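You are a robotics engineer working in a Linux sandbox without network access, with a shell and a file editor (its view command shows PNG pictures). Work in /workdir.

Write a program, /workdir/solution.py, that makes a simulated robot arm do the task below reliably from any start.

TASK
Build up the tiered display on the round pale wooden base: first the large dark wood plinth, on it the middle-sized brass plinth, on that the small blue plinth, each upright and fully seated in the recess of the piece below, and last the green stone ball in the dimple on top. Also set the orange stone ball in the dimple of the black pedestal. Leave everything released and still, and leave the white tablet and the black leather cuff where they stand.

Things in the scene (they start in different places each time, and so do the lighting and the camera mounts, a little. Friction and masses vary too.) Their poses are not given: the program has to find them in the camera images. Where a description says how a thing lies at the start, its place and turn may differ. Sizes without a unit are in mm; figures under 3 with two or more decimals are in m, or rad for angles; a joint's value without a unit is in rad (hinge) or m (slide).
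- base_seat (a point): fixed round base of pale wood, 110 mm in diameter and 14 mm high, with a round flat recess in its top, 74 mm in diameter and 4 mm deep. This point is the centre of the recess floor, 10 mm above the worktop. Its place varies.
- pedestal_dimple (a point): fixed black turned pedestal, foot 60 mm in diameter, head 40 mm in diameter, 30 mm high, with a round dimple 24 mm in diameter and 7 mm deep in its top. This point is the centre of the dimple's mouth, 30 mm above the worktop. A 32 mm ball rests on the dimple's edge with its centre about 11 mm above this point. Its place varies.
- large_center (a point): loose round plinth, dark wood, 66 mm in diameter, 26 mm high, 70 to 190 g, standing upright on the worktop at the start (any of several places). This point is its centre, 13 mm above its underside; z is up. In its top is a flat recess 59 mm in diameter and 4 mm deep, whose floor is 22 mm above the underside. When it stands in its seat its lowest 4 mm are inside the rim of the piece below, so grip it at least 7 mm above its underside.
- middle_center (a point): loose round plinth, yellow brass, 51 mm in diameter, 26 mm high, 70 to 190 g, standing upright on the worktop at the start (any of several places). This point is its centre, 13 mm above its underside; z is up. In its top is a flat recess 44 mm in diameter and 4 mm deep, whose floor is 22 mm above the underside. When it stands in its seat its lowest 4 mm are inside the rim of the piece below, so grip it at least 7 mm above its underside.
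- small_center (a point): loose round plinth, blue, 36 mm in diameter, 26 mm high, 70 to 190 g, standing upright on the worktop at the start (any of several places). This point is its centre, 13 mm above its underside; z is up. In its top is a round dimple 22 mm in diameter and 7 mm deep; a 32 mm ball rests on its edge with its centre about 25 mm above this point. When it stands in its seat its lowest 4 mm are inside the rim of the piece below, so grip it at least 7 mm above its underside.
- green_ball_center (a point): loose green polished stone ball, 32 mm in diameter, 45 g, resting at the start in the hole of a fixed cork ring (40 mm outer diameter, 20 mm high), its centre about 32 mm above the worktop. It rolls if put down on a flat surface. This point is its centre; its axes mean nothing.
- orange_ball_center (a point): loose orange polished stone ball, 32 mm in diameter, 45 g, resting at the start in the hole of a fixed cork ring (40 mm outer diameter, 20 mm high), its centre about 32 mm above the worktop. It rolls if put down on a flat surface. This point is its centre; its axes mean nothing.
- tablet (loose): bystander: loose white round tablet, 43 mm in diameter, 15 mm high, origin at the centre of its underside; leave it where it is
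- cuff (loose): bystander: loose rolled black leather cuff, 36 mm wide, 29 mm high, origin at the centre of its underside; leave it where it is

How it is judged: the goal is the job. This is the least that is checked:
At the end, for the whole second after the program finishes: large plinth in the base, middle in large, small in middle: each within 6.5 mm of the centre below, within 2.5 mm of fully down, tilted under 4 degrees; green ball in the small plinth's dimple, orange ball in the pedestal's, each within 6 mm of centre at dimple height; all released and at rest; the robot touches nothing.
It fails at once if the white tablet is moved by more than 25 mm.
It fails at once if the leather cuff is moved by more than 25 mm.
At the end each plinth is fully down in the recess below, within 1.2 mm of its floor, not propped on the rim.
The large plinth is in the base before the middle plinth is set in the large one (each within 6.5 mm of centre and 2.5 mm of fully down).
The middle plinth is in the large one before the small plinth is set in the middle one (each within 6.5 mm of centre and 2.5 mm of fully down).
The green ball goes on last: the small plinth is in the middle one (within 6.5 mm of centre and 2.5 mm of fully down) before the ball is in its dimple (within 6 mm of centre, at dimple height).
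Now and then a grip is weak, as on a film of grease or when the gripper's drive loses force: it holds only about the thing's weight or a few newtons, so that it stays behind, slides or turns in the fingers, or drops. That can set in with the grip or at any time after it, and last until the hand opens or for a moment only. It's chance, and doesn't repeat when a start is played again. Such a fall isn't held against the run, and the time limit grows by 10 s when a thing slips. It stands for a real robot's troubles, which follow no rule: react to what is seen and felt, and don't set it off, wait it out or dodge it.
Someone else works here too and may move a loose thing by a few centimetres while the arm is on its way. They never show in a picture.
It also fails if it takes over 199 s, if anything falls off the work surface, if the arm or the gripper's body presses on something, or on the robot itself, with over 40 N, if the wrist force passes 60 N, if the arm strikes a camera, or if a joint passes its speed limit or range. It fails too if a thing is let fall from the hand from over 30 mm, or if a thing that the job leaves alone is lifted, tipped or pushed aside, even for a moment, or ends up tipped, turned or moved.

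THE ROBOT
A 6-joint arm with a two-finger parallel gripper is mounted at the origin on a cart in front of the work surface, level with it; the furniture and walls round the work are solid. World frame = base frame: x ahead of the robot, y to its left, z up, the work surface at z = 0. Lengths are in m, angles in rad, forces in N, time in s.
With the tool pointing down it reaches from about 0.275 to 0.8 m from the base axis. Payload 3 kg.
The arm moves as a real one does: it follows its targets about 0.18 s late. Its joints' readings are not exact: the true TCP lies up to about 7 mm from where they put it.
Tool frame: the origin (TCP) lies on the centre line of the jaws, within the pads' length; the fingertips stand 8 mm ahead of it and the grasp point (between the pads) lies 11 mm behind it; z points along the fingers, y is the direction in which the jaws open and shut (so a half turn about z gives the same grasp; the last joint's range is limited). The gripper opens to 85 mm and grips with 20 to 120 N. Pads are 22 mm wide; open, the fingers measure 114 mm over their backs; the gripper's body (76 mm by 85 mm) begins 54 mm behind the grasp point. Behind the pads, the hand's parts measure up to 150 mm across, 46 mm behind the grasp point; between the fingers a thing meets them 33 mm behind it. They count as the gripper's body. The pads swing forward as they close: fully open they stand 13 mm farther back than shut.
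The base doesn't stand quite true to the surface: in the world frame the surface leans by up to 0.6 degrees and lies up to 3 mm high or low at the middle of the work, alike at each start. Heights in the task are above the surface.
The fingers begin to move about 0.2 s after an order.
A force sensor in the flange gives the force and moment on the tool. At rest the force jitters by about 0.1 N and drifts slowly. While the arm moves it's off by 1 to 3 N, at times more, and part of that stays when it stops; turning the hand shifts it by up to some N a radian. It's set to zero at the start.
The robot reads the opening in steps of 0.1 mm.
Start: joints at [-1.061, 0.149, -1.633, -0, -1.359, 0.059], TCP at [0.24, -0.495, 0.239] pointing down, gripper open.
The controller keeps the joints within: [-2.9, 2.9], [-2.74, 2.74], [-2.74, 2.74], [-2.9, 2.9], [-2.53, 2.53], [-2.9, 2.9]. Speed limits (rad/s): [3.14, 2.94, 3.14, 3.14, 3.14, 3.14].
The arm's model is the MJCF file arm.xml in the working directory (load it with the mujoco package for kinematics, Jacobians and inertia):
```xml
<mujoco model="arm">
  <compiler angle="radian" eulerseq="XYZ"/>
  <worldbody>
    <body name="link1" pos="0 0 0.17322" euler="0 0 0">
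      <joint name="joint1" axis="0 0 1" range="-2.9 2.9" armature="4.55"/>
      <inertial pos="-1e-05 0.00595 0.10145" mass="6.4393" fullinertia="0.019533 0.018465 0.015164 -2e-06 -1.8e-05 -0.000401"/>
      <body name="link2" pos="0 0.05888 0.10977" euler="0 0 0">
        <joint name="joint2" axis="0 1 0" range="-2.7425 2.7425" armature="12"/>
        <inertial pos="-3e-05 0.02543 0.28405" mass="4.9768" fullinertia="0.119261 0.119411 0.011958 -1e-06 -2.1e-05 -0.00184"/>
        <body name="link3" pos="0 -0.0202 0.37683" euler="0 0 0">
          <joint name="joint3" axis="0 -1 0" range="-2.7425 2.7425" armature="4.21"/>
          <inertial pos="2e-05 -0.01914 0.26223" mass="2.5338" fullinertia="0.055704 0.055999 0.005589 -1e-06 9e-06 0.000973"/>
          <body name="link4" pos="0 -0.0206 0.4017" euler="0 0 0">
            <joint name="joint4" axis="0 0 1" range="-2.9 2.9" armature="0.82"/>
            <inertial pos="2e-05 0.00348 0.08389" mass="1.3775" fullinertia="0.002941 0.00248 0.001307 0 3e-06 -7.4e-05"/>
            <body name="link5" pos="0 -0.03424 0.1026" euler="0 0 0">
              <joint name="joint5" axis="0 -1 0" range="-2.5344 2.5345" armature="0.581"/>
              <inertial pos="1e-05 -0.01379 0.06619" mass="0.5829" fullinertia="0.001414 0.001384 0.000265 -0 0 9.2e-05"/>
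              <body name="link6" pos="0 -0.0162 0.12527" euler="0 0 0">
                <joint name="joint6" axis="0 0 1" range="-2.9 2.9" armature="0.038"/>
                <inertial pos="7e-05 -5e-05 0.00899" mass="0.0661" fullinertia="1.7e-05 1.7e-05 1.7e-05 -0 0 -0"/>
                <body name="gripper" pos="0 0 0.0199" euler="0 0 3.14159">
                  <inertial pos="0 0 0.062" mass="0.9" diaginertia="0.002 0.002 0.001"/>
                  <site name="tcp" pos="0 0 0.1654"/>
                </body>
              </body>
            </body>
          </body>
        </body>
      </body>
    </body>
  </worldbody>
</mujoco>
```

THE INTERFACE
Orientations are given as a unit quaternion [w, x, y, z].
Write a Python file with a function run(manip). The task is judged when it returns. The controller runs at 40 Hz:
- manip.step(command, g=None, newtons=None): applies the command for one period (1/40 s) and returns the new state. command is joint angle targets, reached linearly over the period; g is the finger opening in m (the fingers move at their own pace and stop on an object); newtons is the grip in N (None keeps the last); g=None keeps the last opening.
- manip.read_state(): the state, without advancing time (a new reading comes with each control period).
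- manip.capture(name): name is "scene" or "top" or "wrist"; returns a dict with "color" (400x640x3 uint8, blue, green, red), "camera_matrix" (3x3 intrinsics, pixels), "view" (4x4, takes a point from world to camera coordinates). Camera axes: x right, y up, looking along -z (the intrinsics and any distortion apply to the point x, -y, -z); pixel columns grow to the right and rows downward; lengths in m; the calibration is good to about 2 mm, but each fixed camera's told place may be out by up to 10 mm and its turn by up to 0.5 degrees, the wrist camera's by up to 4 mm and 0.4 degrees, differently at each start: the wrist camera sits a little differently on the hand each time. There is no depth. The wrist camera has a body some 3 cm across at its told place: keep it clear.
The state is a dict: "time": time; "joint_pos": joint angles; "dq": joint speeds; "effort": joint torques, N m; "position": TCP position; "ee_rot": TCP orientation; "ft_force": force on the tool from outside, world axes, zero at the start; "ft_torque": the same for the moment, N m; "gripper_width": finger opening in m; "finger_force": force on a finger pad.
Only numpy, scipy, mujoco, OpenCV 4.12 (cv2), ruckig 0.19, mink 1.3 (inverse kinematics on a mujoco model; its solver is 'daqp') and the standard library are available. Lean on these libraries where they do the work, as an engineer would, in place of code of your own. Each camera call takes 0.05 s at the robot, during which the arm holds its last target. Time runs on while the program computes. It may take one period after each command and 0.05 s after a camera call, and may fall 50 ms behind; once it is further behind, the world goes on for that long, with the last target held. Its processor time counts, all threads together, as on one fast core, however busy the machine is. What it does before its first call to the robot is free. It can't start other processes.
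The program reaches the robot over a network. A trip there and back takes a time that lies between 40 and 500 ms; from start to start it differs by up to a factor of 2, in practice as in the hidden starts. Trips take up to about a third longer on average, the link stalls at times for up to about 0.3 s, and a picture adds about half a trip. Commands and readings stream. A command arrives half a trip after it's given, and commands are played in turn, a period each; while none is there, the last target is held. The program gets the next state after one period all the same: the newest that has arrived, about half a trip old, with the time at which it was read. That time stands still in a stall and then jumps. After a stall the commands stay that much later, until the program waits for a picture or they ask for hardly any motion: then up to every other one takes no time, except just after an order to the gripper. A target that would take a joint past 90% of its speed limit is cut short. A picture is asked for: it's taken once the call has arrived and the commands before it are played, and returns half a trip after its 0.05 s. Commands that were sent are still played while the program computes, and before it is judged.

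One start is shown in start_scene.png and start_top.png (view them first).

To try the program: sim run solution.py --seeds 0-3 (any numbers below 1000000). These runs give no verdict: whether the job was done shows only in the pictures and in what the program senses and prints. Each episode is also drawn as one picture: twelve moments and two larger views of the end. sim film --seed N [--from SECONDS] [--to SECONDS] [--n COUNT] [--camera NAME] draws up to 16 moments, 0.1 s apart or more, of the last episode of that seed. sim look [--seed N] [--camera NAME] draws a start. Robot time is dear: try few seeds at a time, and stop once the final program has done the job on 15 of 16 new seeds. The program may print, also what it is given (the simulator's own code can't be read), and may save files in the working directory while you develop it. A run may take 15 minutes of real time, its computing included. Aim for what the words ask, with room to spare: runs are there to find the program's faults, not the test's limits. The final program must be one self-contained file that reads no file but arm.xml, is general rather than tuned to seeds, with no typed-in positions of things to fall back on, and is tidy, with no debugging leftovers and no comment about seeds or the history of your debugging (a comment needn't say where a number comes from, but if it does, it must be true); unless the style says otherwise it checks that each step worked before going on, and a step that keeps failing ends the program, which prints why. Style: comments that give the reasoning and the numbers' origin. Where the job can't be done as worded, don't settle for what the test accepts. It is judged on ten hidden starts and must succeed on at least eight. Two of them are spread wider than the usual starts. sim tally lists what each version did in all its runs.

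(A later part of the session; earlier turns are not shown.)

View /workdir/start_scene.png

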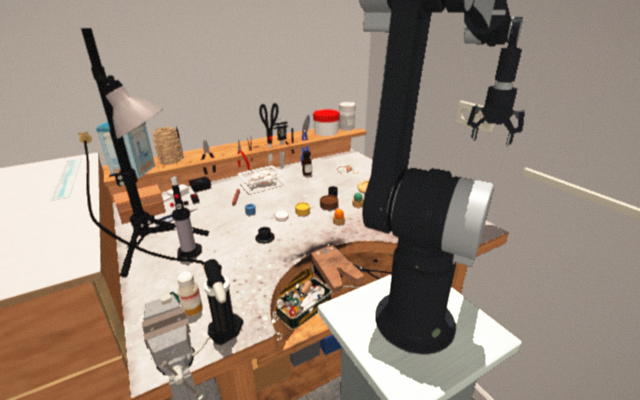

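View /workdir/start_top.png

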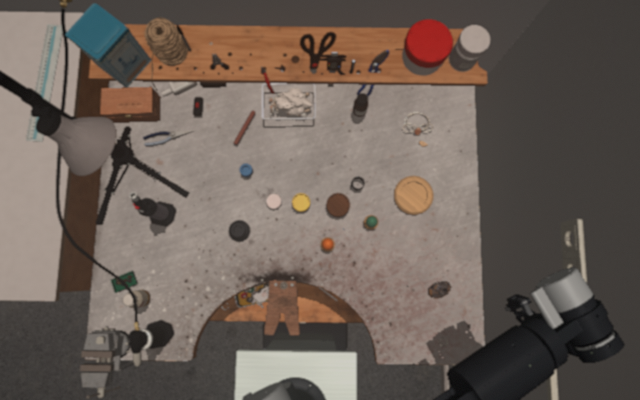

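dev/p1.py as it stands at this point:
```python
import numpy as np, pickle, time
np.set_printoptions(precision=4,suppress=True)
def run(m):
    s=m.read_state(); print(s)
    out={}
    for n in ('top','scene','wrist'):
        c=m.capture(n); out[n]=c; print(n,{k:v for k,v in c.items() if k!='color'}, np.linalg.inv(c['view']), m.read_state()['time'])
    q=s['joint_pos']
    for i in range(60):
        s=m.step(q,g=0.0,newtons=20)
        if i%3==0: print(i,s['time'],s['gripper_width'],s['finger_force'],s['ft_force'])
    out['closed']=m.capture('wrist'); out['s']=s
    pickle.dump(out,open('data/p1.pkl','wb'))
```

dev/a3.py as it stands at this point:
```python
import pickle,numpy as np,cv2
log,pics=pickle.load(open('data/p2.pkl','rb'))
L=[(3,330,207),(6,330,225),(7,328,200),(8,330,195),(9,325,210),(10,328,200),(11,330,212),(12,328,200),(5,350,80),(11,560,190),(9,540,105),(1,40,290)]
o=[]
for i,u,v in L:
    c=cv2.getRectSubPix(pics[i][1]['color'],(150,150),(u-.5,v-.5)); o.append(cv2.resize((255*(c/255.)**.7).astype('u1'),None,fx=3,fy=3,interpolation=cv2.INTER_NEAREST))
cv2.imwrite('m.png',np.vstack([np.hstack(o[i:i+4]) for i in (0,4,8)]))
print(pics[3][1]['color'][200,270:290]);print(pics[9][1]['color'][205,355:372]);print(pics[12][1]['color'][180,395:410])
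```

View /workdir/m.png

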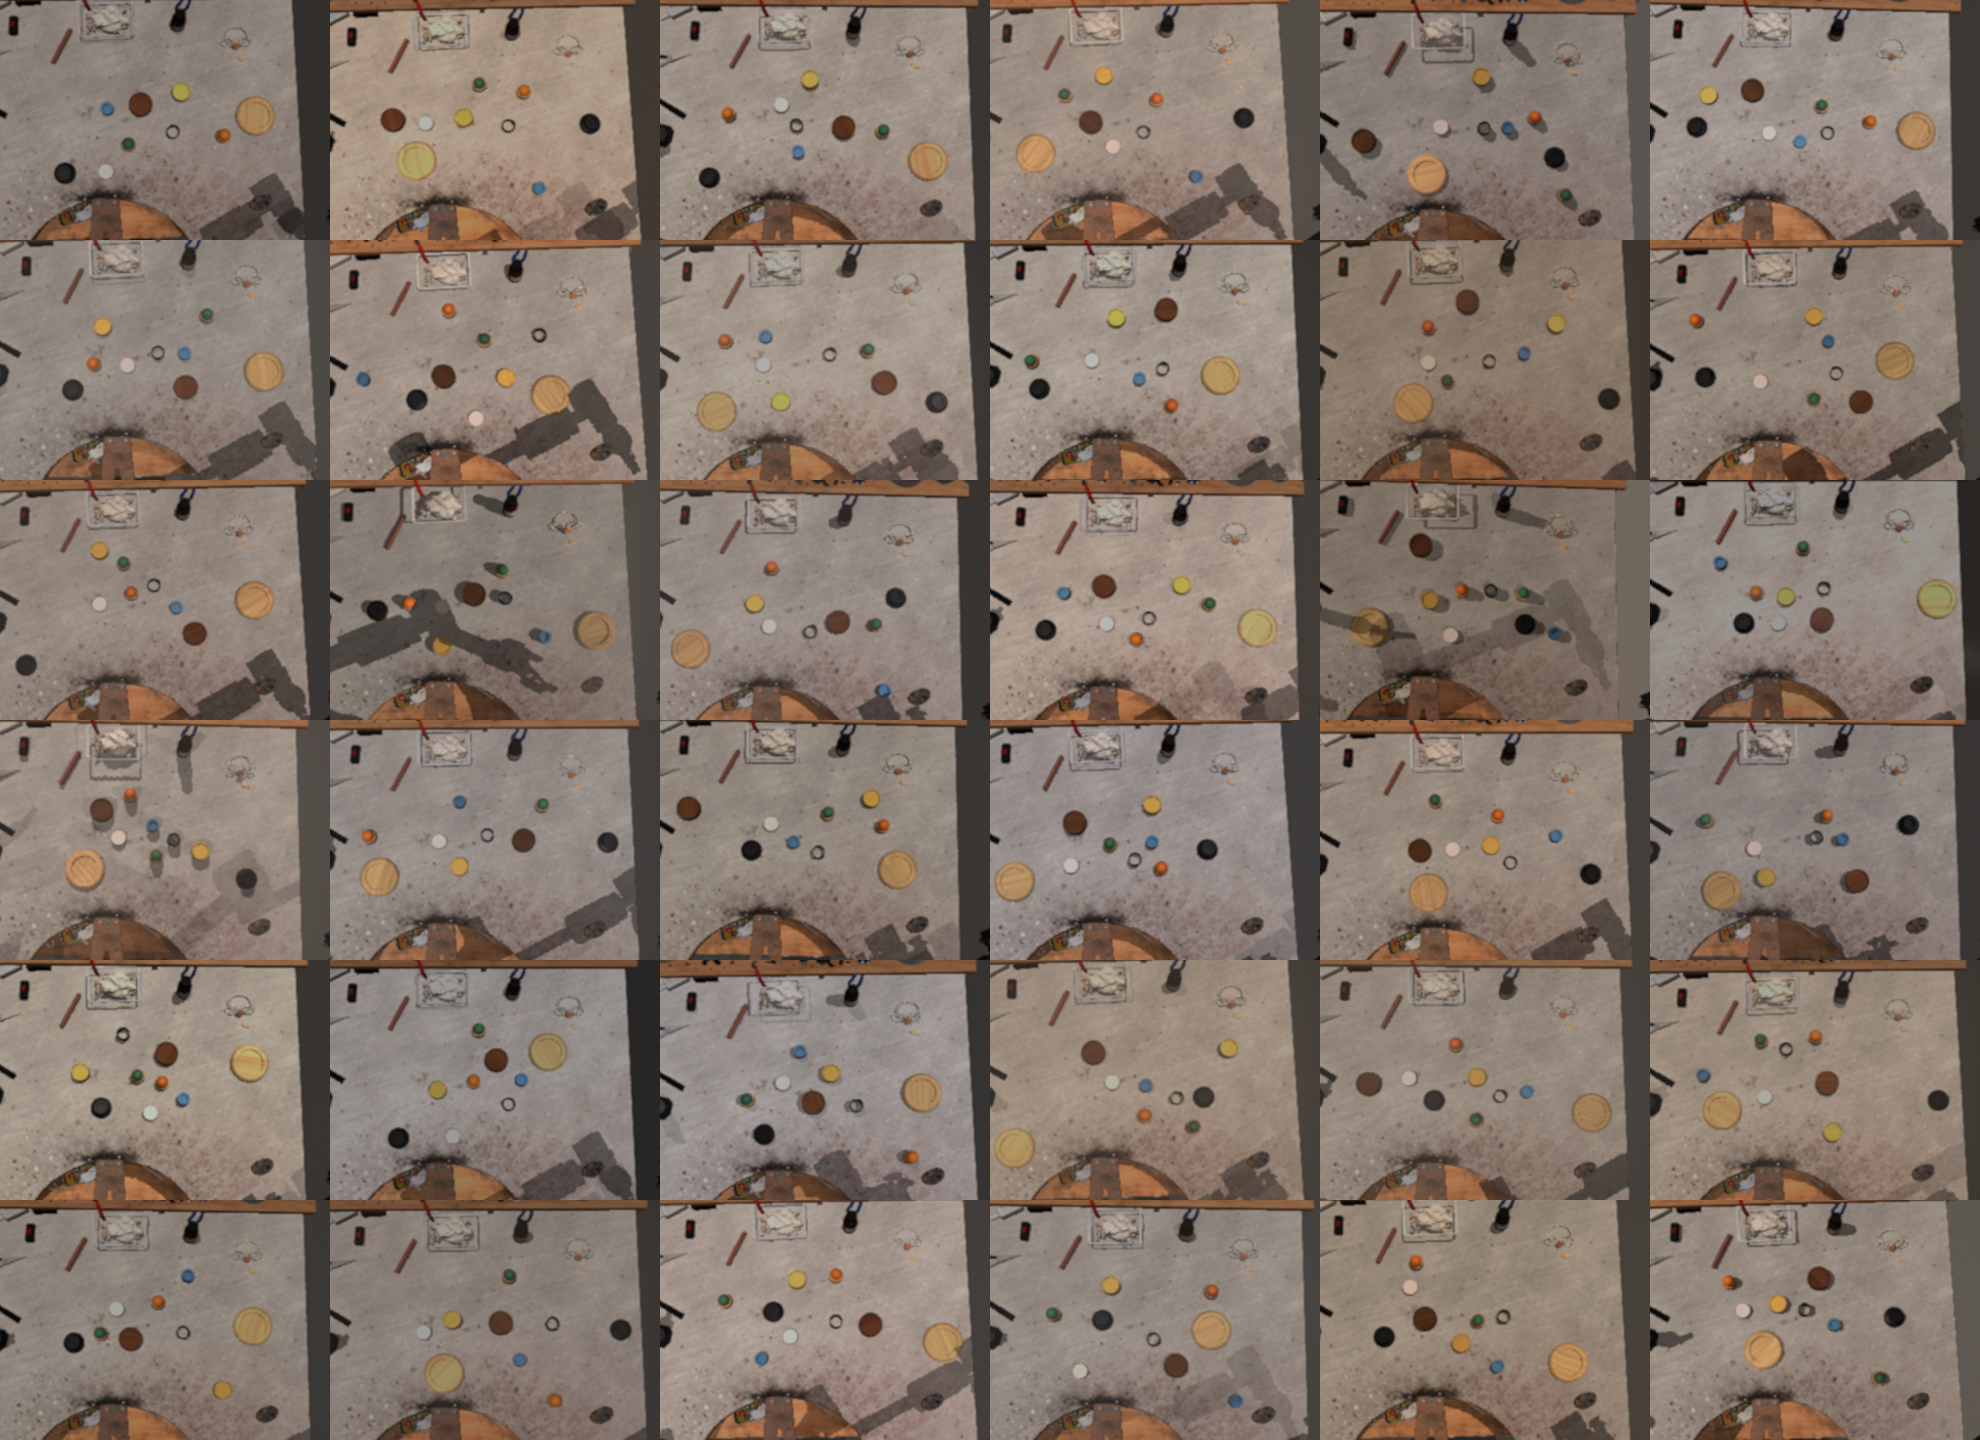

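```bash
cd /workdir; cat > dev/reg.py <<'E'
# register "sim look" pictures to a known top view so they can serve as detector test data
import pickle,numpy as np,cv2
ref=pickle.load(open('data/p1.pkl','rb'))['top']
sift=cv2.SIFT_create(contrastThreshold=.01)
def f(i): return sift.detectAndCompute(cv2.equalizeHist(cv2.cvtColor(i,cv2.COLOR_BGR2GRAY)),None)
k0,d0=f(ref['color']);out={}
for n in list(range(1,7))+list(range(8,42)):
    im=cv2.imread(f'pics/look_{n}.png');k,d=f(im)
    m=[a for a,b in cv2.BFMatcher().knnMatch(d,d0,2) if a.distance<.75*b.distance]
    M,inl=cv2.estimateAffinePartial2D(np.float32([k[a.queryIdx].pt for a in m]),np.float32([k0[a.trainIdx].pt for a in m]))
    K=np.linalg.inv(np.vstack([M,[0,0,1]]))@ref['camera_matrix']
    out[n if n<7 else n-1]=dict(color=im,camera_matrix=K,view=ref['view'])
pickle.dump(out,open('data/tops.pkl','wb'))
E
python dev/reg.py; cat > dev/a4.py <<'E'
import pickle,numpy as np,cv2
import matplotlib
E
python dev/a4.py; cat > dev/a4.py <<'E'
import pickle,numpy as np,cv2
from scipy import ndimage as ni
tops=pickle.load(open('data/tops.pkl','rb'))
xs=np.arange(0.75,0.34,-.002);ys=np.arange(0.33,-0.47,-.002)
X,Y=np.meshgrid(xs,ys,indexing='ij')
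can=np.full((900,1400,3),255,'u1')
def pt(a,b): return int(400+a*600),int(450-b*350)
cv2.line(can,pt(-1,0),pt(2,0),(0,0,0));cv2.line(can,pt(0,-2),pt(0,2),(0,0,0))
rows=[]
for n,c in tops.items():
    P=(np.stack([X,Y,0*X+.02,1+0*X],-1)@c['view'].T)[...,:3]*[1,-1,-1]@c['camera_matrix'].T
    im=cv2.remap(c['color'],(P[...,0]/P[...,2]).astype('f4'),(P[...,1]/P[...,2]).astype('f4'),cv2.INTER_LINEAR)
    L=np.log(im+8.);L-=np.median(L.reshape(-1,3),0)
    a=L[...,2]-L[...,1];b=L[...,1]-L[...,0];l=L.mean(-1)
    m=(np.hypot(a,b)>.2)|(l<-.75)
    lab,k=ni.label(ni.binary_erosion(m,iterations=3))
    for i in range(1,k+1):
        s=lab==i
        if s.sum()<25: continue
        A,B,LL=[np.median(v[s]) for v in (a,b,l)]
        rows.append((A,B,LL,s.sum()))
        cv2.circle(can,pt(A,B),int(2+np.sqrt(s.sum())/4),np.median(im[s],0).tolist(),2)
for t in np.arange(-1,1.6,.25): cv2.putText(can,f'{t}',pt(t,0),0,.4,(0,0,0));cv2.putText(can,f'{t}',pt(0,t),0,.4,(0,0,0))
cv2.imwrite('m.png',can)
log,pics=pickle.load(open('data/p2.pkl','rb'))
for nm,i,u,v in [('large',3,330,195),('largeS',3,330,240),('largeside',3,330,163),('ped',7,328,180),('pedS',7,328,230),('or',8,335,200),('cork',8,330,170),('brass',9,325,200),('brassS',9,325,230),('green',10,330,205),('blue',11,330,200),('blueS',11,330,230),('base',12,328,170),('baseS',12,300,240),('tab',3,265,70),('shadow',3,200,240),('cuff',9,555,95)]:
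    L=np.log(pics[i][1]['color']+8.);L-=np.median(L[:250].reshape(-1,3),0);p=L[v-1:v+2,u-1:u+2].mean((0,1));print(nm,np.round([p[2]-p[1],p[1]-p[0],p.mean()],2))
E
python dev/a4.py
```

View /workdir/m.png

```text
large [ 0.22  0.12 -0.78]
largeS [ 0.22  0.11 -0.9 ]
largeside [ 0.1   0.04 -0.89]
ped [-0.03 -0.03 -0.97]
pedS [-0.02 -0.04 -1.27]
or [ 0.42  0.38 -0.13]
cork [ 0.19  0.22 -0.1 ]
brass [ 0.19  0.35 -0.15]
brassS [ 0.16  0.29 -0.6 ]
green [-0.37  0.16 -0.4 ]
blue [-0.3  -0.21 -0.28]
blueS [-0.21 -0.16 -0.82]
base [0.14 0.23 0.04]
baseS [ 0.13  0.19 -0.5 ]
tab [0.02 0.01 0.23]
shadow [-0.05 -0.08 -1.52]
cuff [-0.01 -0.02 -0.98]
Traceback (most recent call last):
  File "/workdir/dev/a4.py", line 2, in <module>
    import matplotlib
ModuleNotFoundError: No module named 'matplotlib'
```

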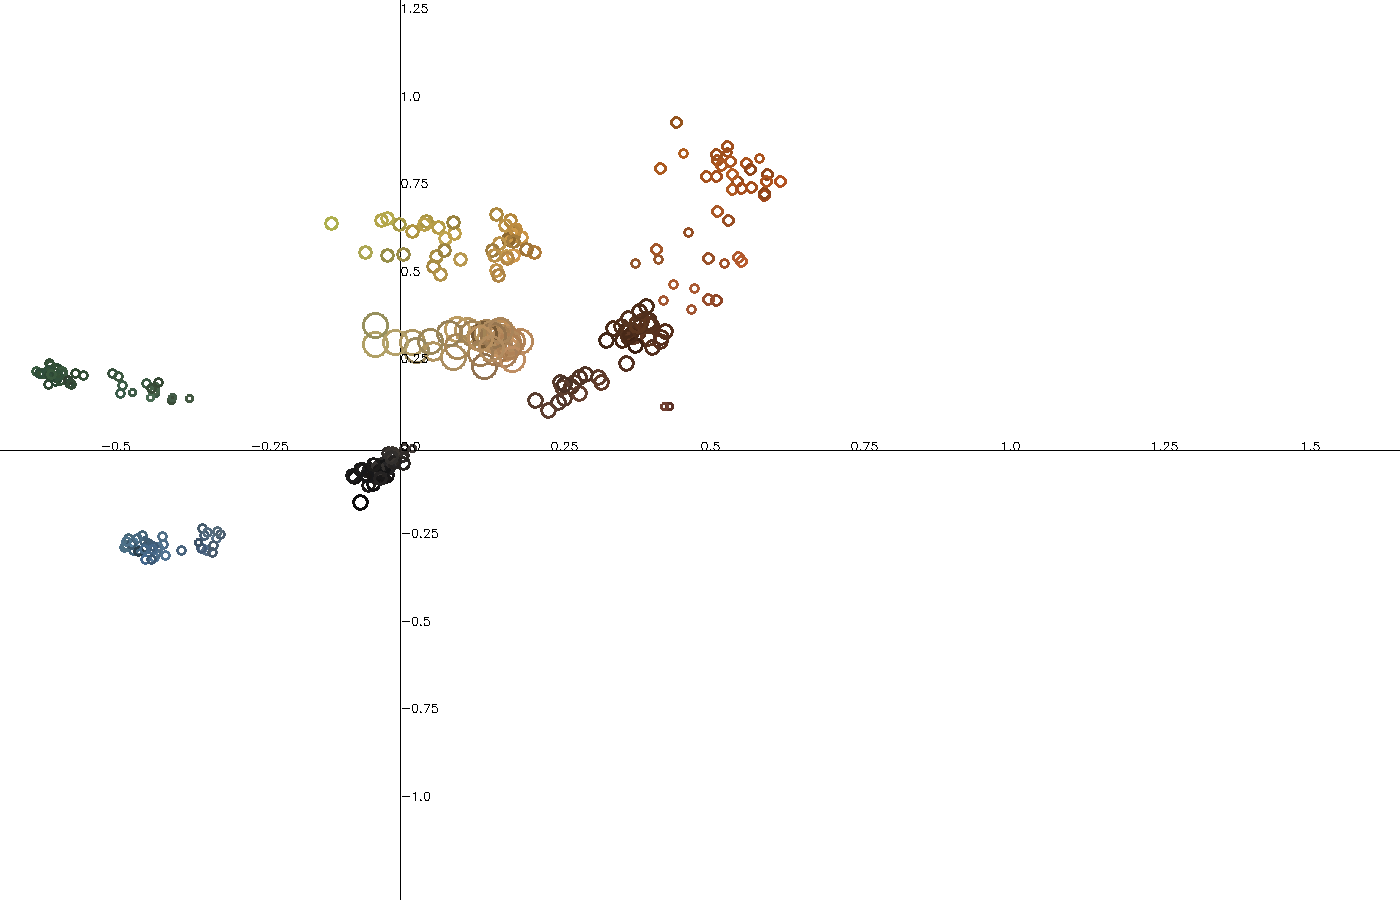

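```bash
cd /workdir; cat > dev/vis.py <<'E'
from dataclasses import dataclass

import cv2
import mink
import mujoco
import numpy as np
from ruckig import InputParameter, Ruckig, Trajectory
from scipy.optimize import least_squares
from scipy.spatial.transform import Rotation

MM = 1e-3

# The clear middle of the bench, (x, y) low and high corner, read off the top camera's picture.
# Tools and fixtures stand round it.
CLEAR_AREA = np.array([[0.33, -0.47], [0.76, 0.33]])

# Gripper, from its description; lengths along the tool axis count forward from the TCP.
FULL_OPENING = 85 * MM
TIP_AHEAD = 8 * MM          # fingers shut
PAD_SWING = 13 * MM         # how far the pads stand back when fully open
PAD_HALF_WIDTH = 11 * MM
FINGER_THICKNESS = 14.5 * MM  # (114 over the backs - 85 opening) / 2


def tip_ahead(opening):
    """How far the fingertips stand ahead of the TCP. The pads ride on an arc: 13 mm back at
    full opening, and close to a parabola in between."""
    return TIP_AHEAD - PAD_SWING * (opening / FULL_OPENING) ** 2.4


# ------------------------------------------------------------------------------------ things

@dataclass(frozen=True, eq=False)
class Thing:
    """A round thing. Its position is always that of the centre of its underside."""
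    name: str
    circles: np.ndarray     # (radius, height) of level circles whose hull gives its outline
    hue: tuple              # range of hue in degrees, None if grey; colours as in Picture
    min_saturation: float
    brightness: tuple
    start_height: float = 0.0   # of its underside above the worktop
    seat: float = 0.0           # height at which it carries the underside of the next piece
    ball: bool = False
    hollow: bool = False

    @property
    def radius(self):
        return self.circles[:, 0].max()

    @property
    def height(self):
        return self.circles[:, 1].max()


def turned(*circles):
    return np.array(circles) * MM


BALL_RADIUS = 16 * MM
_latitudes = np.radians(np.arange(-90, 91, 6))
SPHERE = BALL_RADIUS * np.c_[np.cos(_latitudes), 1 + np.sin(_latitudes)]

# Sizes are the task's. The base's bevel, the thickness of the pedestal's foot and the colour
# ranges were read off camera pictures under many lightings, the ranges then widened.
BASE = Thing("wooden base", turned((55, 0), (55, 9), (50, 14)), (42, 108), 0.12, (-1.1, 0.7), seat=10 * MM)
LARGE = Thing("large plinth", turned((33, 0), (33, 26)), (8, 60), 0.07, (-2.3, -0.45), seat=22 * MM)
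MIDDLE = Thing("middle plinth", turned((25.5, 0), (25.5, 26)), (48, 112), 0.18, (-1.4, 0.7), seat=22 * MM)
SMALL = Thing("small plinth", turned((18, 0), (18, 26)), (183, 245), 0.12, (-1.8, 0.5), seat=22 * MM)
GREEN = Thing("green ball", SPHERE, (125, 185), 0.14, (-1.8, 0.4), start_height=16 * MM, ball=True)
ORANGE = Thing("orange ball", SPHERE, (25, 70), 0.38, (-1.3, 0.5), start_height=16 * MM, ball=True)
PEDESTAL = Thing("pedestal", turned((30, 0), (30, 5), (20, 30)), None, 0, (-4, -0.6), seat=25 * MM)
TABLET = Thing("tablet", turned((21.5, 0), (21.5, 14)), None, 0, (-0.9, 1.0))
CUFF = Thing("cuff", turned((18, 0), (18, 29)), None, 0, (-4, -0.45), hollow=True)
THINGS = (BASE, SMALL, GREEN, ORANGE, MIDDLE, LARGE, PEDESTAL, TABLET, CUFF)


# ------------------------------------------------------------------------------------ vision

def ramp(value, low, high):
    return np.clip((value - low) / (high - low), 0, 1)


def directions(count):
    angles = np.arange(count) * 2 * np.pi / count
    return np.c_[np.cos(angles), np.sin(angles)]


def sample(image, pixels):
    """Bilinear lookup at an (n, m, 2) array of pixels; zero outside the image."""
    return cv2.remap(image, pixels.astype(np.float32), None, cv2.INTER_LINEAR)


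@dataclass
class Sighting:
    position: np.ndarray
    support: float          # share of the visible outline that lies on an edge in the picture
    visible: float          # share of the outline that isn't hidden


class Picture:
    """A camera picture, in which round things of known size are found by their outlines.

    Rays are written as slopes: sideways travel (x, y) per unit of drop. In slopes a level
    circle stays a circle however the camera is turned, so outlines are simple to predict.
    """

    def __init__(self, shot, pose, hidden=None):
        self.eye = pose[:3, 3]
        self.homography = shot["camera_matrix"] @ np.diag([1, -1, -1]) @ pose[:3, :3].T @ np.diag([1, 1, -1])
        self.pixel = 1 / shot["camera_matrix"][0, 0]    # one pixel, as a slope
        self.visible = np.zeros(shot["color"].shape[:2], np.float32)
        self.visible[1:-1, 1:-1] = 1 if hidden is None else ~hidden[1:-1, 1:-1]

        # Colours are taken relative to the worktop, which cancels the light's colour and the
        # exposure. The offset of 8 grey levels keeps noise in black areas from passing for hue.
        colour = shot["color"].astype(np.float32) + 8
        grid = np.stack(np.meshgrid(*np.linspace(*CLEAR_AREA, 60).T), -1)
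        pixels = self.to_pixels((grid - self.eye[:2]) / self.eye[2])
        worktop = sample(colour, pixels)[sample(self.visible, pixels) > 0.99]
        self.colour = colour / np.median(worktop if len(worktop) > 50 else colour[self.visible > 0], axis=0)
        # Log ratios red/green and green/blue hardly change in shadow; brightness comes third.
        self.tone = cv2.transform(cv2.log(self.colour), np.array([[0, -1, 1], [-1, 1, 0], [1 / 3] * 3]))
        self.saturation, self.hue = cv2.cartToPolar(self.tone[..., 0], self.tone[..., 1], angleInDegrees=True)

    def to_pixels(self, slopes):
        return cv2.perspectiveTransform(slopes.astype(np.float32), self.homography)

    def outline(self, thing, xy, z, normals):
        """Slopes of the outline's points with the given outward normals, for each place in xy."""
        radii, drops = thing.circles[:, 0], self.eye[2] - z - thing.circles[:, 1]
        offsets = np.atleast_2d(xy) - self.eye[:2]
        outermost = np.argmax(((offsets @ normals.T)[..., None] + radii) / drops, axis=-1)
        return (offsets[:, None] + radii[outermost, None] * normals) / drops[outermost, None]

    def likeness(self, thing, pixels):
        """How well the colour at each pixel suits the thing, from 0 to 1."""
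        red, yellow, brightness = np.moveaxis(sample(self.tone, pixels), -1, 0)
        saturation, hue = np.hypot(red, yellow), np.degrees(np.arctan2(yellow, red)) % 360
        low, high = thing.brightness
        like = ramp(brightness, low - 0.2, low) * ramp(brightness, high + 0.2, high)
        if thing.hue is None:
            return like * ramp(saturation, 0.28, 0.18)
        low, high = thing.hue
        return (like * ramp(hue, low - 10, low) * ramp(hue, high + 10, high)
                * ramp(saturation, 0.6 * thing.min_saturation, thing.min_saturation))

    def score(self, thing, xy, z, slack):
        """For each place, the share of the outline with the thing's colour inside and a change outside."""
        normals = directions(20)
        outline = self.outline(thing, xy, z, normals)
        reach = max(slack / (self.eye[2] - z), 1.2 * self.pixel) * normals
        inner, outer = self.to_pixels(outline - reach), self.to_pixels(outline + reach)
        seen = sample(self.visible, inner) * sample(self.visible, outer)
        step = sample(self.tone, outer) - sample(self.tone, inner)
        if thing is TABLET:
            change = np.clip(-step[..., 2] / 0.15, -1, 1)
        elif thing.hue is None:
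            change = np.clip(step[..., 2] / 0.4, -1, 1)
        else:   # a change of hue counts for more than one of brightness, which shadows make too
            change = np.minimum(np.linalg.norm(step * np.float32([1, 1, 0.3]), axis=-1) / 0.18, 1)
        score = (self.likeness(thing, inner) * change * seen).sum(1) / np.maximum(seen.sum(1), 0.6 * len(normals))
        if not thing.hollow:
            core = self.to_pixels(0.4 * outline + 0.6 * outline.mean(1, keepdims=True))
            seen = sample(self.visible, core)
            score *= (self.likeness(thing, core) * seen).sum(1) / np.maximum(seen.sum(1), 1)
        return score

    def search(self, thing, area, z, avoid=()):
        """The best place for the thing within the area (two corners) and its score.
        avoid lists (xy, radius) of discs that are already accounted for."""
        pitch = 3 * MM
        grid = np.stack(np.meshgrid(*[np.arange(low, high, pitch) for low, high in area.T]), -1)
        # A first sieve on the colour of a few points spares scoring the bare worktop.
        probes = 0.8 * thing.radius * directions(4)
        drop = self.eye[2] - z - thing.height / 2
        pixels = [self.to_pixels((grid + probe - self.eye[:2]) / drop) for probe in probes]
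        likely = sum(self.likeness(thing, p) * sample(self.visible, p) for p in pixels) > 1.5
        if thing is TABLET:     # as grey as the worktop, so sieve on being brighter than round it
            around = [self.to_pixels((grid + 1.8 * probe - self.eye[:2]) / drop) for probe in probes]
            likely &= sum(sample(self.tone, p)[..., 2] > sample(self.tone, q)[..., 2] + 0.07
                          for p, q in zip(pixels, around)) >= 2
        for xy, radius in avoid:
            likely &= np.linalg.norm(grid - xy, axis=-1) > radius
        places = grid[likely][:30000]   # cv2.remap takes no more than 2^15 rows
        if not len(places):
            return None, 0.0
        best = places[np.argmax(self.score(thing, places, z, pitch))]
        places = best + np.stack(np.meshgrid(*[np.linspace(-4, 4, 9) * MM] * 2), -1).reshape(-1, 2)
        scores = self.score(thing, places, z, 2 * MM)
        return places[scores > 0.97 * scores.max() - 1e-6].mean(0), float(scores.max())

    def fit(self, thing, guess, z_sigma):
        """Refine a position by fitting the outline to the edges near it. The height comes from
        the outline's size, held to the guess as firmly as z_sigma says."""
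        normals = directions(120)
        position = np.array(guess, float)
        for window in (5, 3, 2, 1.5):   # pixels either side of the outline
            steps = np.arange(-window - 1, window + 1.01, 0.25)
            outline = self.outline(thing, position[:2], position[2], normals)[0]
            pixels = self.to_pixels(outline[:, None] + normals[:, None] * steps[:, None] * self.pixel)
            profile = sample(self.colour, pixels)
            rise = profile[:, 6:] - profile[:, :-6]     # over 1.5 pixels
            grey = rise.mean(-1, keepdims=True)
            if thing.hue is None:
                strength = np.maximum(grey[..., 0] * (-1 if thing is TABLET else 1), 0)
            else:
                strength = np.sqrt(grey[..., 0] ** 2 + 16 * ((rise - grey) ** 2).sum(-1))
            # Of the edges along each normal take the strongest, favouring those near the outline.
            centres, middle = steps[4:-4], strength[:, 1:-1]
            peaks = middle * (middle >= strength[:, :-2]) * (middle > strength[:, 2:])
            peaks = np.minimum(peaks, 0.25) * np.exp(-0.5 * (centres / window) ** 2)
            rows, best = np.arange(len(normals)), peaks.argmax(1)
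            before, peak, after = (strength[rows, best + k] for k in range(3))
            shift = centres[best] + 0.25 * np.clip((before - after) / (2 * (before - 2 * peak + after) - 1e-9), -1, 1)
            seen = sample(self.visible, pixels).min(1) > 0.99
            found = seen & (peaks.max(1) > 0.04)
            if found.sum() < 20:
                return Sighting(position, 0.0, seen.mean())
            edges = (outline + normals * shift[:, None] * self.pixel)[found]

            def misfit(p):
                gaps = ((edges - self.outline(thing, p[:2], p[2], normals[found])[0]) * normals[found]).sum(1)
                return gaps / self.pixel

            # Neighbouring edge points share their errors, so the prior is given the weight of ten.
            position = least_squares(
                lambda p: np.r_[misfit(p), np.full(10, 0.4 * (p[2] - guess[2]) / z_sigma)], position,
                loss="cauchy", f_scale=0.25 * window, x_scale=MM, xtol=1e-5, ftol=1e-3, max_nfev=8).x
        self.dbg = (self.to_pixels(edges[None])[0], misfit(position))
        return Sighting(position, (np.abs(misfit(position)) < 0.9).sum() / seen.sum(), seen.mean())


def finger_mask(shot, mount, opening):
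    """The pixels of a wrist picture that the hand covers, given the camera's pose on the tool."""
    to_camera = shot["camera_matrix"] @ np.diag([1, -1, -1]) @ np.linalg.inv(mount)[:3]
    mask = np.zeros(shot["color"].shape[:2], np.uint8)
    margin, tip, inner = 2 * MM, tip_ahead(opening), opening / 2

    def corners(half_width, y_from, y_to, z):
        return [(x, y, z, 1) for x in (-half_width - margin, half_width + margin) for y in (y_from - margin, y_to + margin)]

    pad = (corners(PAD_HALF_WIDTH, inner, inner + 9 * MM, tip + margin)
           + corners(PAD_HALF_WIDTH, inner, inner + FINGER_THICKNESS + 4 * MM, tip - 38 * MM))
    links = (corners(19 * MM, inner, inner + 34 * MM, tip - 36 * MM) + corners(19 * MM, 8 * MM, 75 * MM, -62 * MM))
    body = corners(30 * MM, 0, 42 * MM, -60 * MM) + corners(38 * MM, 0, 42 * MM, -90 * MM)
    for part in (pad, links, body):
        for side in (1, -1):
            points = (np.array(part) * [1, side, 1, 1]) @ to_camera.T
            cv2.fillConvexPoly(mask, cv2.convexHull(np.int32(np.round(points[:, :2] / points[:, 2:]))), 1)
    return mask > 0
E
cat > dev/t1.py <<'E'
import sys,time;sys.path.insert(0,'dev')
from vis import *
import pickle
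tops=pickle.load(open('data/tops.pkl','rb'));ims=[]
for n,c in tops.items():
    t=time.time();P=Picture(c,np.linalg.inv(c['view']));im=c['color'].copy();av=[];row=[]
    for th in THINGS:
        xy,s=P.search(th,CLEAR_AREA,th.start_height,[(p,r+th.radius-.004) for p,r in av])
        _,s2=P.search(th,CLEAR_AREA,th.start_height,[(p,r+th.radius-.004) for p,r in av]+[(xy,.03)])
        av.append((xy,th.radius));row.append(f'{s:.2f}/{s2:.2f}')
        px=P.to_pixels(P.outline(th,xy,th.start_height,directions(24)))[0];cv2.putText(im,th.name[:2],tuple(int(v) for v in px.max(0)),0,.35,(0,255,255))
    print(n,*row,f'{time.time()-t:.2f}');ims.append(im[70:310,170:500])
ims+=[ims[0]]*2
cv2.imwrite('m.png',np.vstack([np.hstack(ims[i:i+6]) for i in range(0,42,6)]))
E
python dev/t1.py
```

View /workdir/m.png

```text
1 1.00/0.18 1.00/0.51 0.96/0.00 1.00/0.55 1.00/0.05 1.00/0.25 1.00/0.18 0.99/0.51 0.95/0.59 0.58
2 1.00/0.20 1.00/0.04 0.98/0.00 1.00/0.53 1.00/0.08 1.00/0.22 1.00/0.17 0.97/0.50 0.80/0.59 0.45
3 1.00/0.16 1.00/0.00 1.00/0.00 1.00/0.50 1.00/0.07 1.00/0.21 1.00/0.41 0.93/0.50 0.69/0.53 0.44
4 1.00/0.23 1.00/0.55 1.00/0.00 1.00/0.50 1.00/0.07 1.00/0.31 1.00/0.29 0.71/0.52 0.91/0.55 0.42
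5 1.00/0.22 1.00/0.66 1.00/0.00 1.00/0.51 1.00/0.18 1.00/0.17 1.00/0.28 0.51/0.48 1.00/0.57 0.44
6 1.00/0.22 1.00/0.00 1.00/0.00 1.00/0.20 1.00/0.06 1.00/0.31 1.00/0.19 0.62/0.52 0.42/0.77 0.42
7 1.00/0.19 1.00/0.01 0.95/0.00 1.00/0.53 1.00/0.09 1.00/0.35 1.00/0.25 0.98/0.60 0.85/0.57 0.43
8 1.00/0.23 1.00/0.75 0.99/0.00 1.00/0.52 1.00/0.06 1.00/0.14 1.00/0.31 0.56/0.51 0.90/0.55 0.44
9 1.00/0.21 1.00/0.03 1.00/0.00 1.00/0.53 1.00/0.05 1.00/0.37 1.00/0.22 0.90/0.51 1.00/0.64 0.43
10 1.00/0.14 1.00/0.00 1.00/0.00 1.00/0.43 1.00/0.07 1.00/0.15 1.00/0.13 0.93/0.52 0.83/0.50 0.60
11 1.00/0.19 1.00/0.23 1.00/0.00 1.00/0.52 1.00/0.25 1.00/0.28 1.00/0.19 1.00/0.59 0.95/0.57 0.51
12 1.00/0.16 1.00/0.00 0.96/0.00 1.00/0.50 1.00/0.34 1.00/0.35 1.00/0.30 0.82/0.52 0.91/0.60 0.71
13 1.00/0.16 1.00/0.00 1.00/0.00 1.00/0.44 1.00/0.10 1.00/0.20 1.00/0.16 0.99/0.66 0.82/0.53 0.75
14 1.00/0.19 1.00/0.11 0.97/0.00 1.00/0.53 1.00/0.42 1.00/0.28 1.00/0.45 1.00/0.74 0.99/0.62 0.54
15 1.00/0.19 1.00/0.12 1.00/0.00 1.00/0.28 1.00/0.07 1.00/0.31 1.00/0.18 0.53/0.51 0.88/0.42 0.47
16 1.00/0.22 1.00/0.26 1.00/0.00 1.00/0.53 1.00/0.07 1.00/0.39 1.00/0.29 0.71/0.52 0.89/0.60 0.47
17 1.00/0.15 1.00/0.00 0.85/0.00 1.00/0.27 1.00/0.09 1.00/0.24 1.00/0.16 0.84/0.64 0.83/0.47 0.65
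18 1.00/0.15 1.00/0.07 1.00/0.00 1.00/0.51 1.00/0.08 1.00/0.21 1.00/0.42 0.92/0.60 0.73/0.57 0.54
19 1.00/0.16 1.00/0.00 1.00/0.00 1.00/0.48 1.00/0.10 1.00/0.18 1.00/0.28 0.90/0.68 0.91/0.52 0.50
20 0.94/0.19 1.00/0.00 1.00/0.00 1.00/0.67 1.00/0.24 1.00/0.15 1.00/0.30 0.74/0.62 0.91/0.58 0.59
21 1.00/0.15 1.00/0.00 1.00/0.00 1.00/0.30 1.00/0.07 1.00/0.27 1.00/0.17 0.87/0.49 0.80/0.48 0.47
22 1.00/0.21 1.00/0.54 1.00/0.00 1.00/0.50 1.00/0.17 1.00/0.21 1.00/0.33 0.58/0.51 0.89/0.57 0.45
23 1.00/0.25 1.00/0.32 1.00/0.00 1.00/0.56 1.00/0.08 1.00/0.17 0.99/0.24 1.00/0.55 1.00/0.60 0.47
24 1.00/0.25 1.00/0.00 1.00/0.00 1.00/0.28 1.00/0.06 1.00/0.35 1.00/0.26 0.57/0.51 0.95/0.56 0.46
25 1.00/0.17 1.00/0.00 0.97/0.00 1.00/0.34 1.00/0.07 1.00/0.21 1.00/0.13 1.00/0.72 1.00/0.45 0.48
26 1.00/0.17 1.00/0.00 1.00/0.00 1.00/0.27 1.00/0.07 1.00/0.30 1.00/0.19 0.85/0.56 0.91/0.52 0.48
27 1.00/0.20 1.00/0.04 1.00/0.00 1.00/0.52 1.00/0.11 1.00/0.33 1.00/0.19 0.91/0.57 0.87/0.61 0.54
28 1.00/0.16 1.00/0.00 1.00/0.00 1.00/0.51 1.00/0.16 1.00/0.35 1.00/0.17 0.85/0.56 0.84/0.55 0.42
29 1.00/0.14 1.00/0.05 0.97/0.00 1.00/0.54 1.00/0.08 1.00/0.23 1.00/0.19 0.95/0.71 0.85/0.60 0.46
30 1.00/0.17 1.00/0.00 1.00/0.00 1.00/0.53 1.00/0.07 1.00/0.27 1.00/0.14 0.92/0.55 0.84/0.47 0.55
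31 1.00/0.22 1.00/0.02 1.00/0.00 1.00/0.52 1.00/0.20 1.00/0.30 1.00/0.30 0.98/0.52 1.00/0.62 0.42
32 1.00/0.18 1.00/0.03 1.00/0.00 1.00/0.54 1.00/0.45 1.00/0.37 1.00/0.20 0.78/0.59 0.94/0.53 0.43
33 1.00/0.20 1.00/0.00 1.00/0.00 1.00/0.51 1.00/0.28 1.00/0.37 1.00/0.23 0.81/0.55 0.87/0.59 0.44
34 1.00/0.17 1.00/0.16 0.94/0.00 1.00/0.00 1.00/0.06 1.00/0.16 1.00/0.15 0.81/0.48 0.72/0.42 0.41
35 1.00/0.14 1.00/0.00 0.99/0.00 1.00/0.45 1.00/0.05 0.94/0.16 1.00/0.12 0.78/0.60 0.76/0.41 0.47
36 1.00/0.18 1.00/0.29 1.00/0.00 1.00/0.42 1.00/0.08 1.00/0.23 1.00/0.19 0.64/0.63 1.00/0.49 0.42
37 1.00/0.17 1.00/0.00 1.00/0.00 1.00/0.53 1.00/0.48 1.00/0.35 1.00/0.22 0.85/0.57 0.95/0.58 0.42
38 1.00/0.19 1.00/0.00 1.00/0.00 1.00/0.39 1.00/0.08 1.00/0.34 1.00/0.19 0.73/0.64 1.00/0.51 0.43
39 1.00/0.20 1.00/0.13 1.00/0.00 1.00/0.52 1.00/0.07 1.00/0.26 1.00/0.25 0.79/0.65 0.84/0.57 0.43
40 1.00/0.14 1.00/0.00 1.00/0.00 1.00/0.38 1.00/0.07 1.00/0.27 1.00/0.15 0.92/0.49 0.85/0.50 0.43
```

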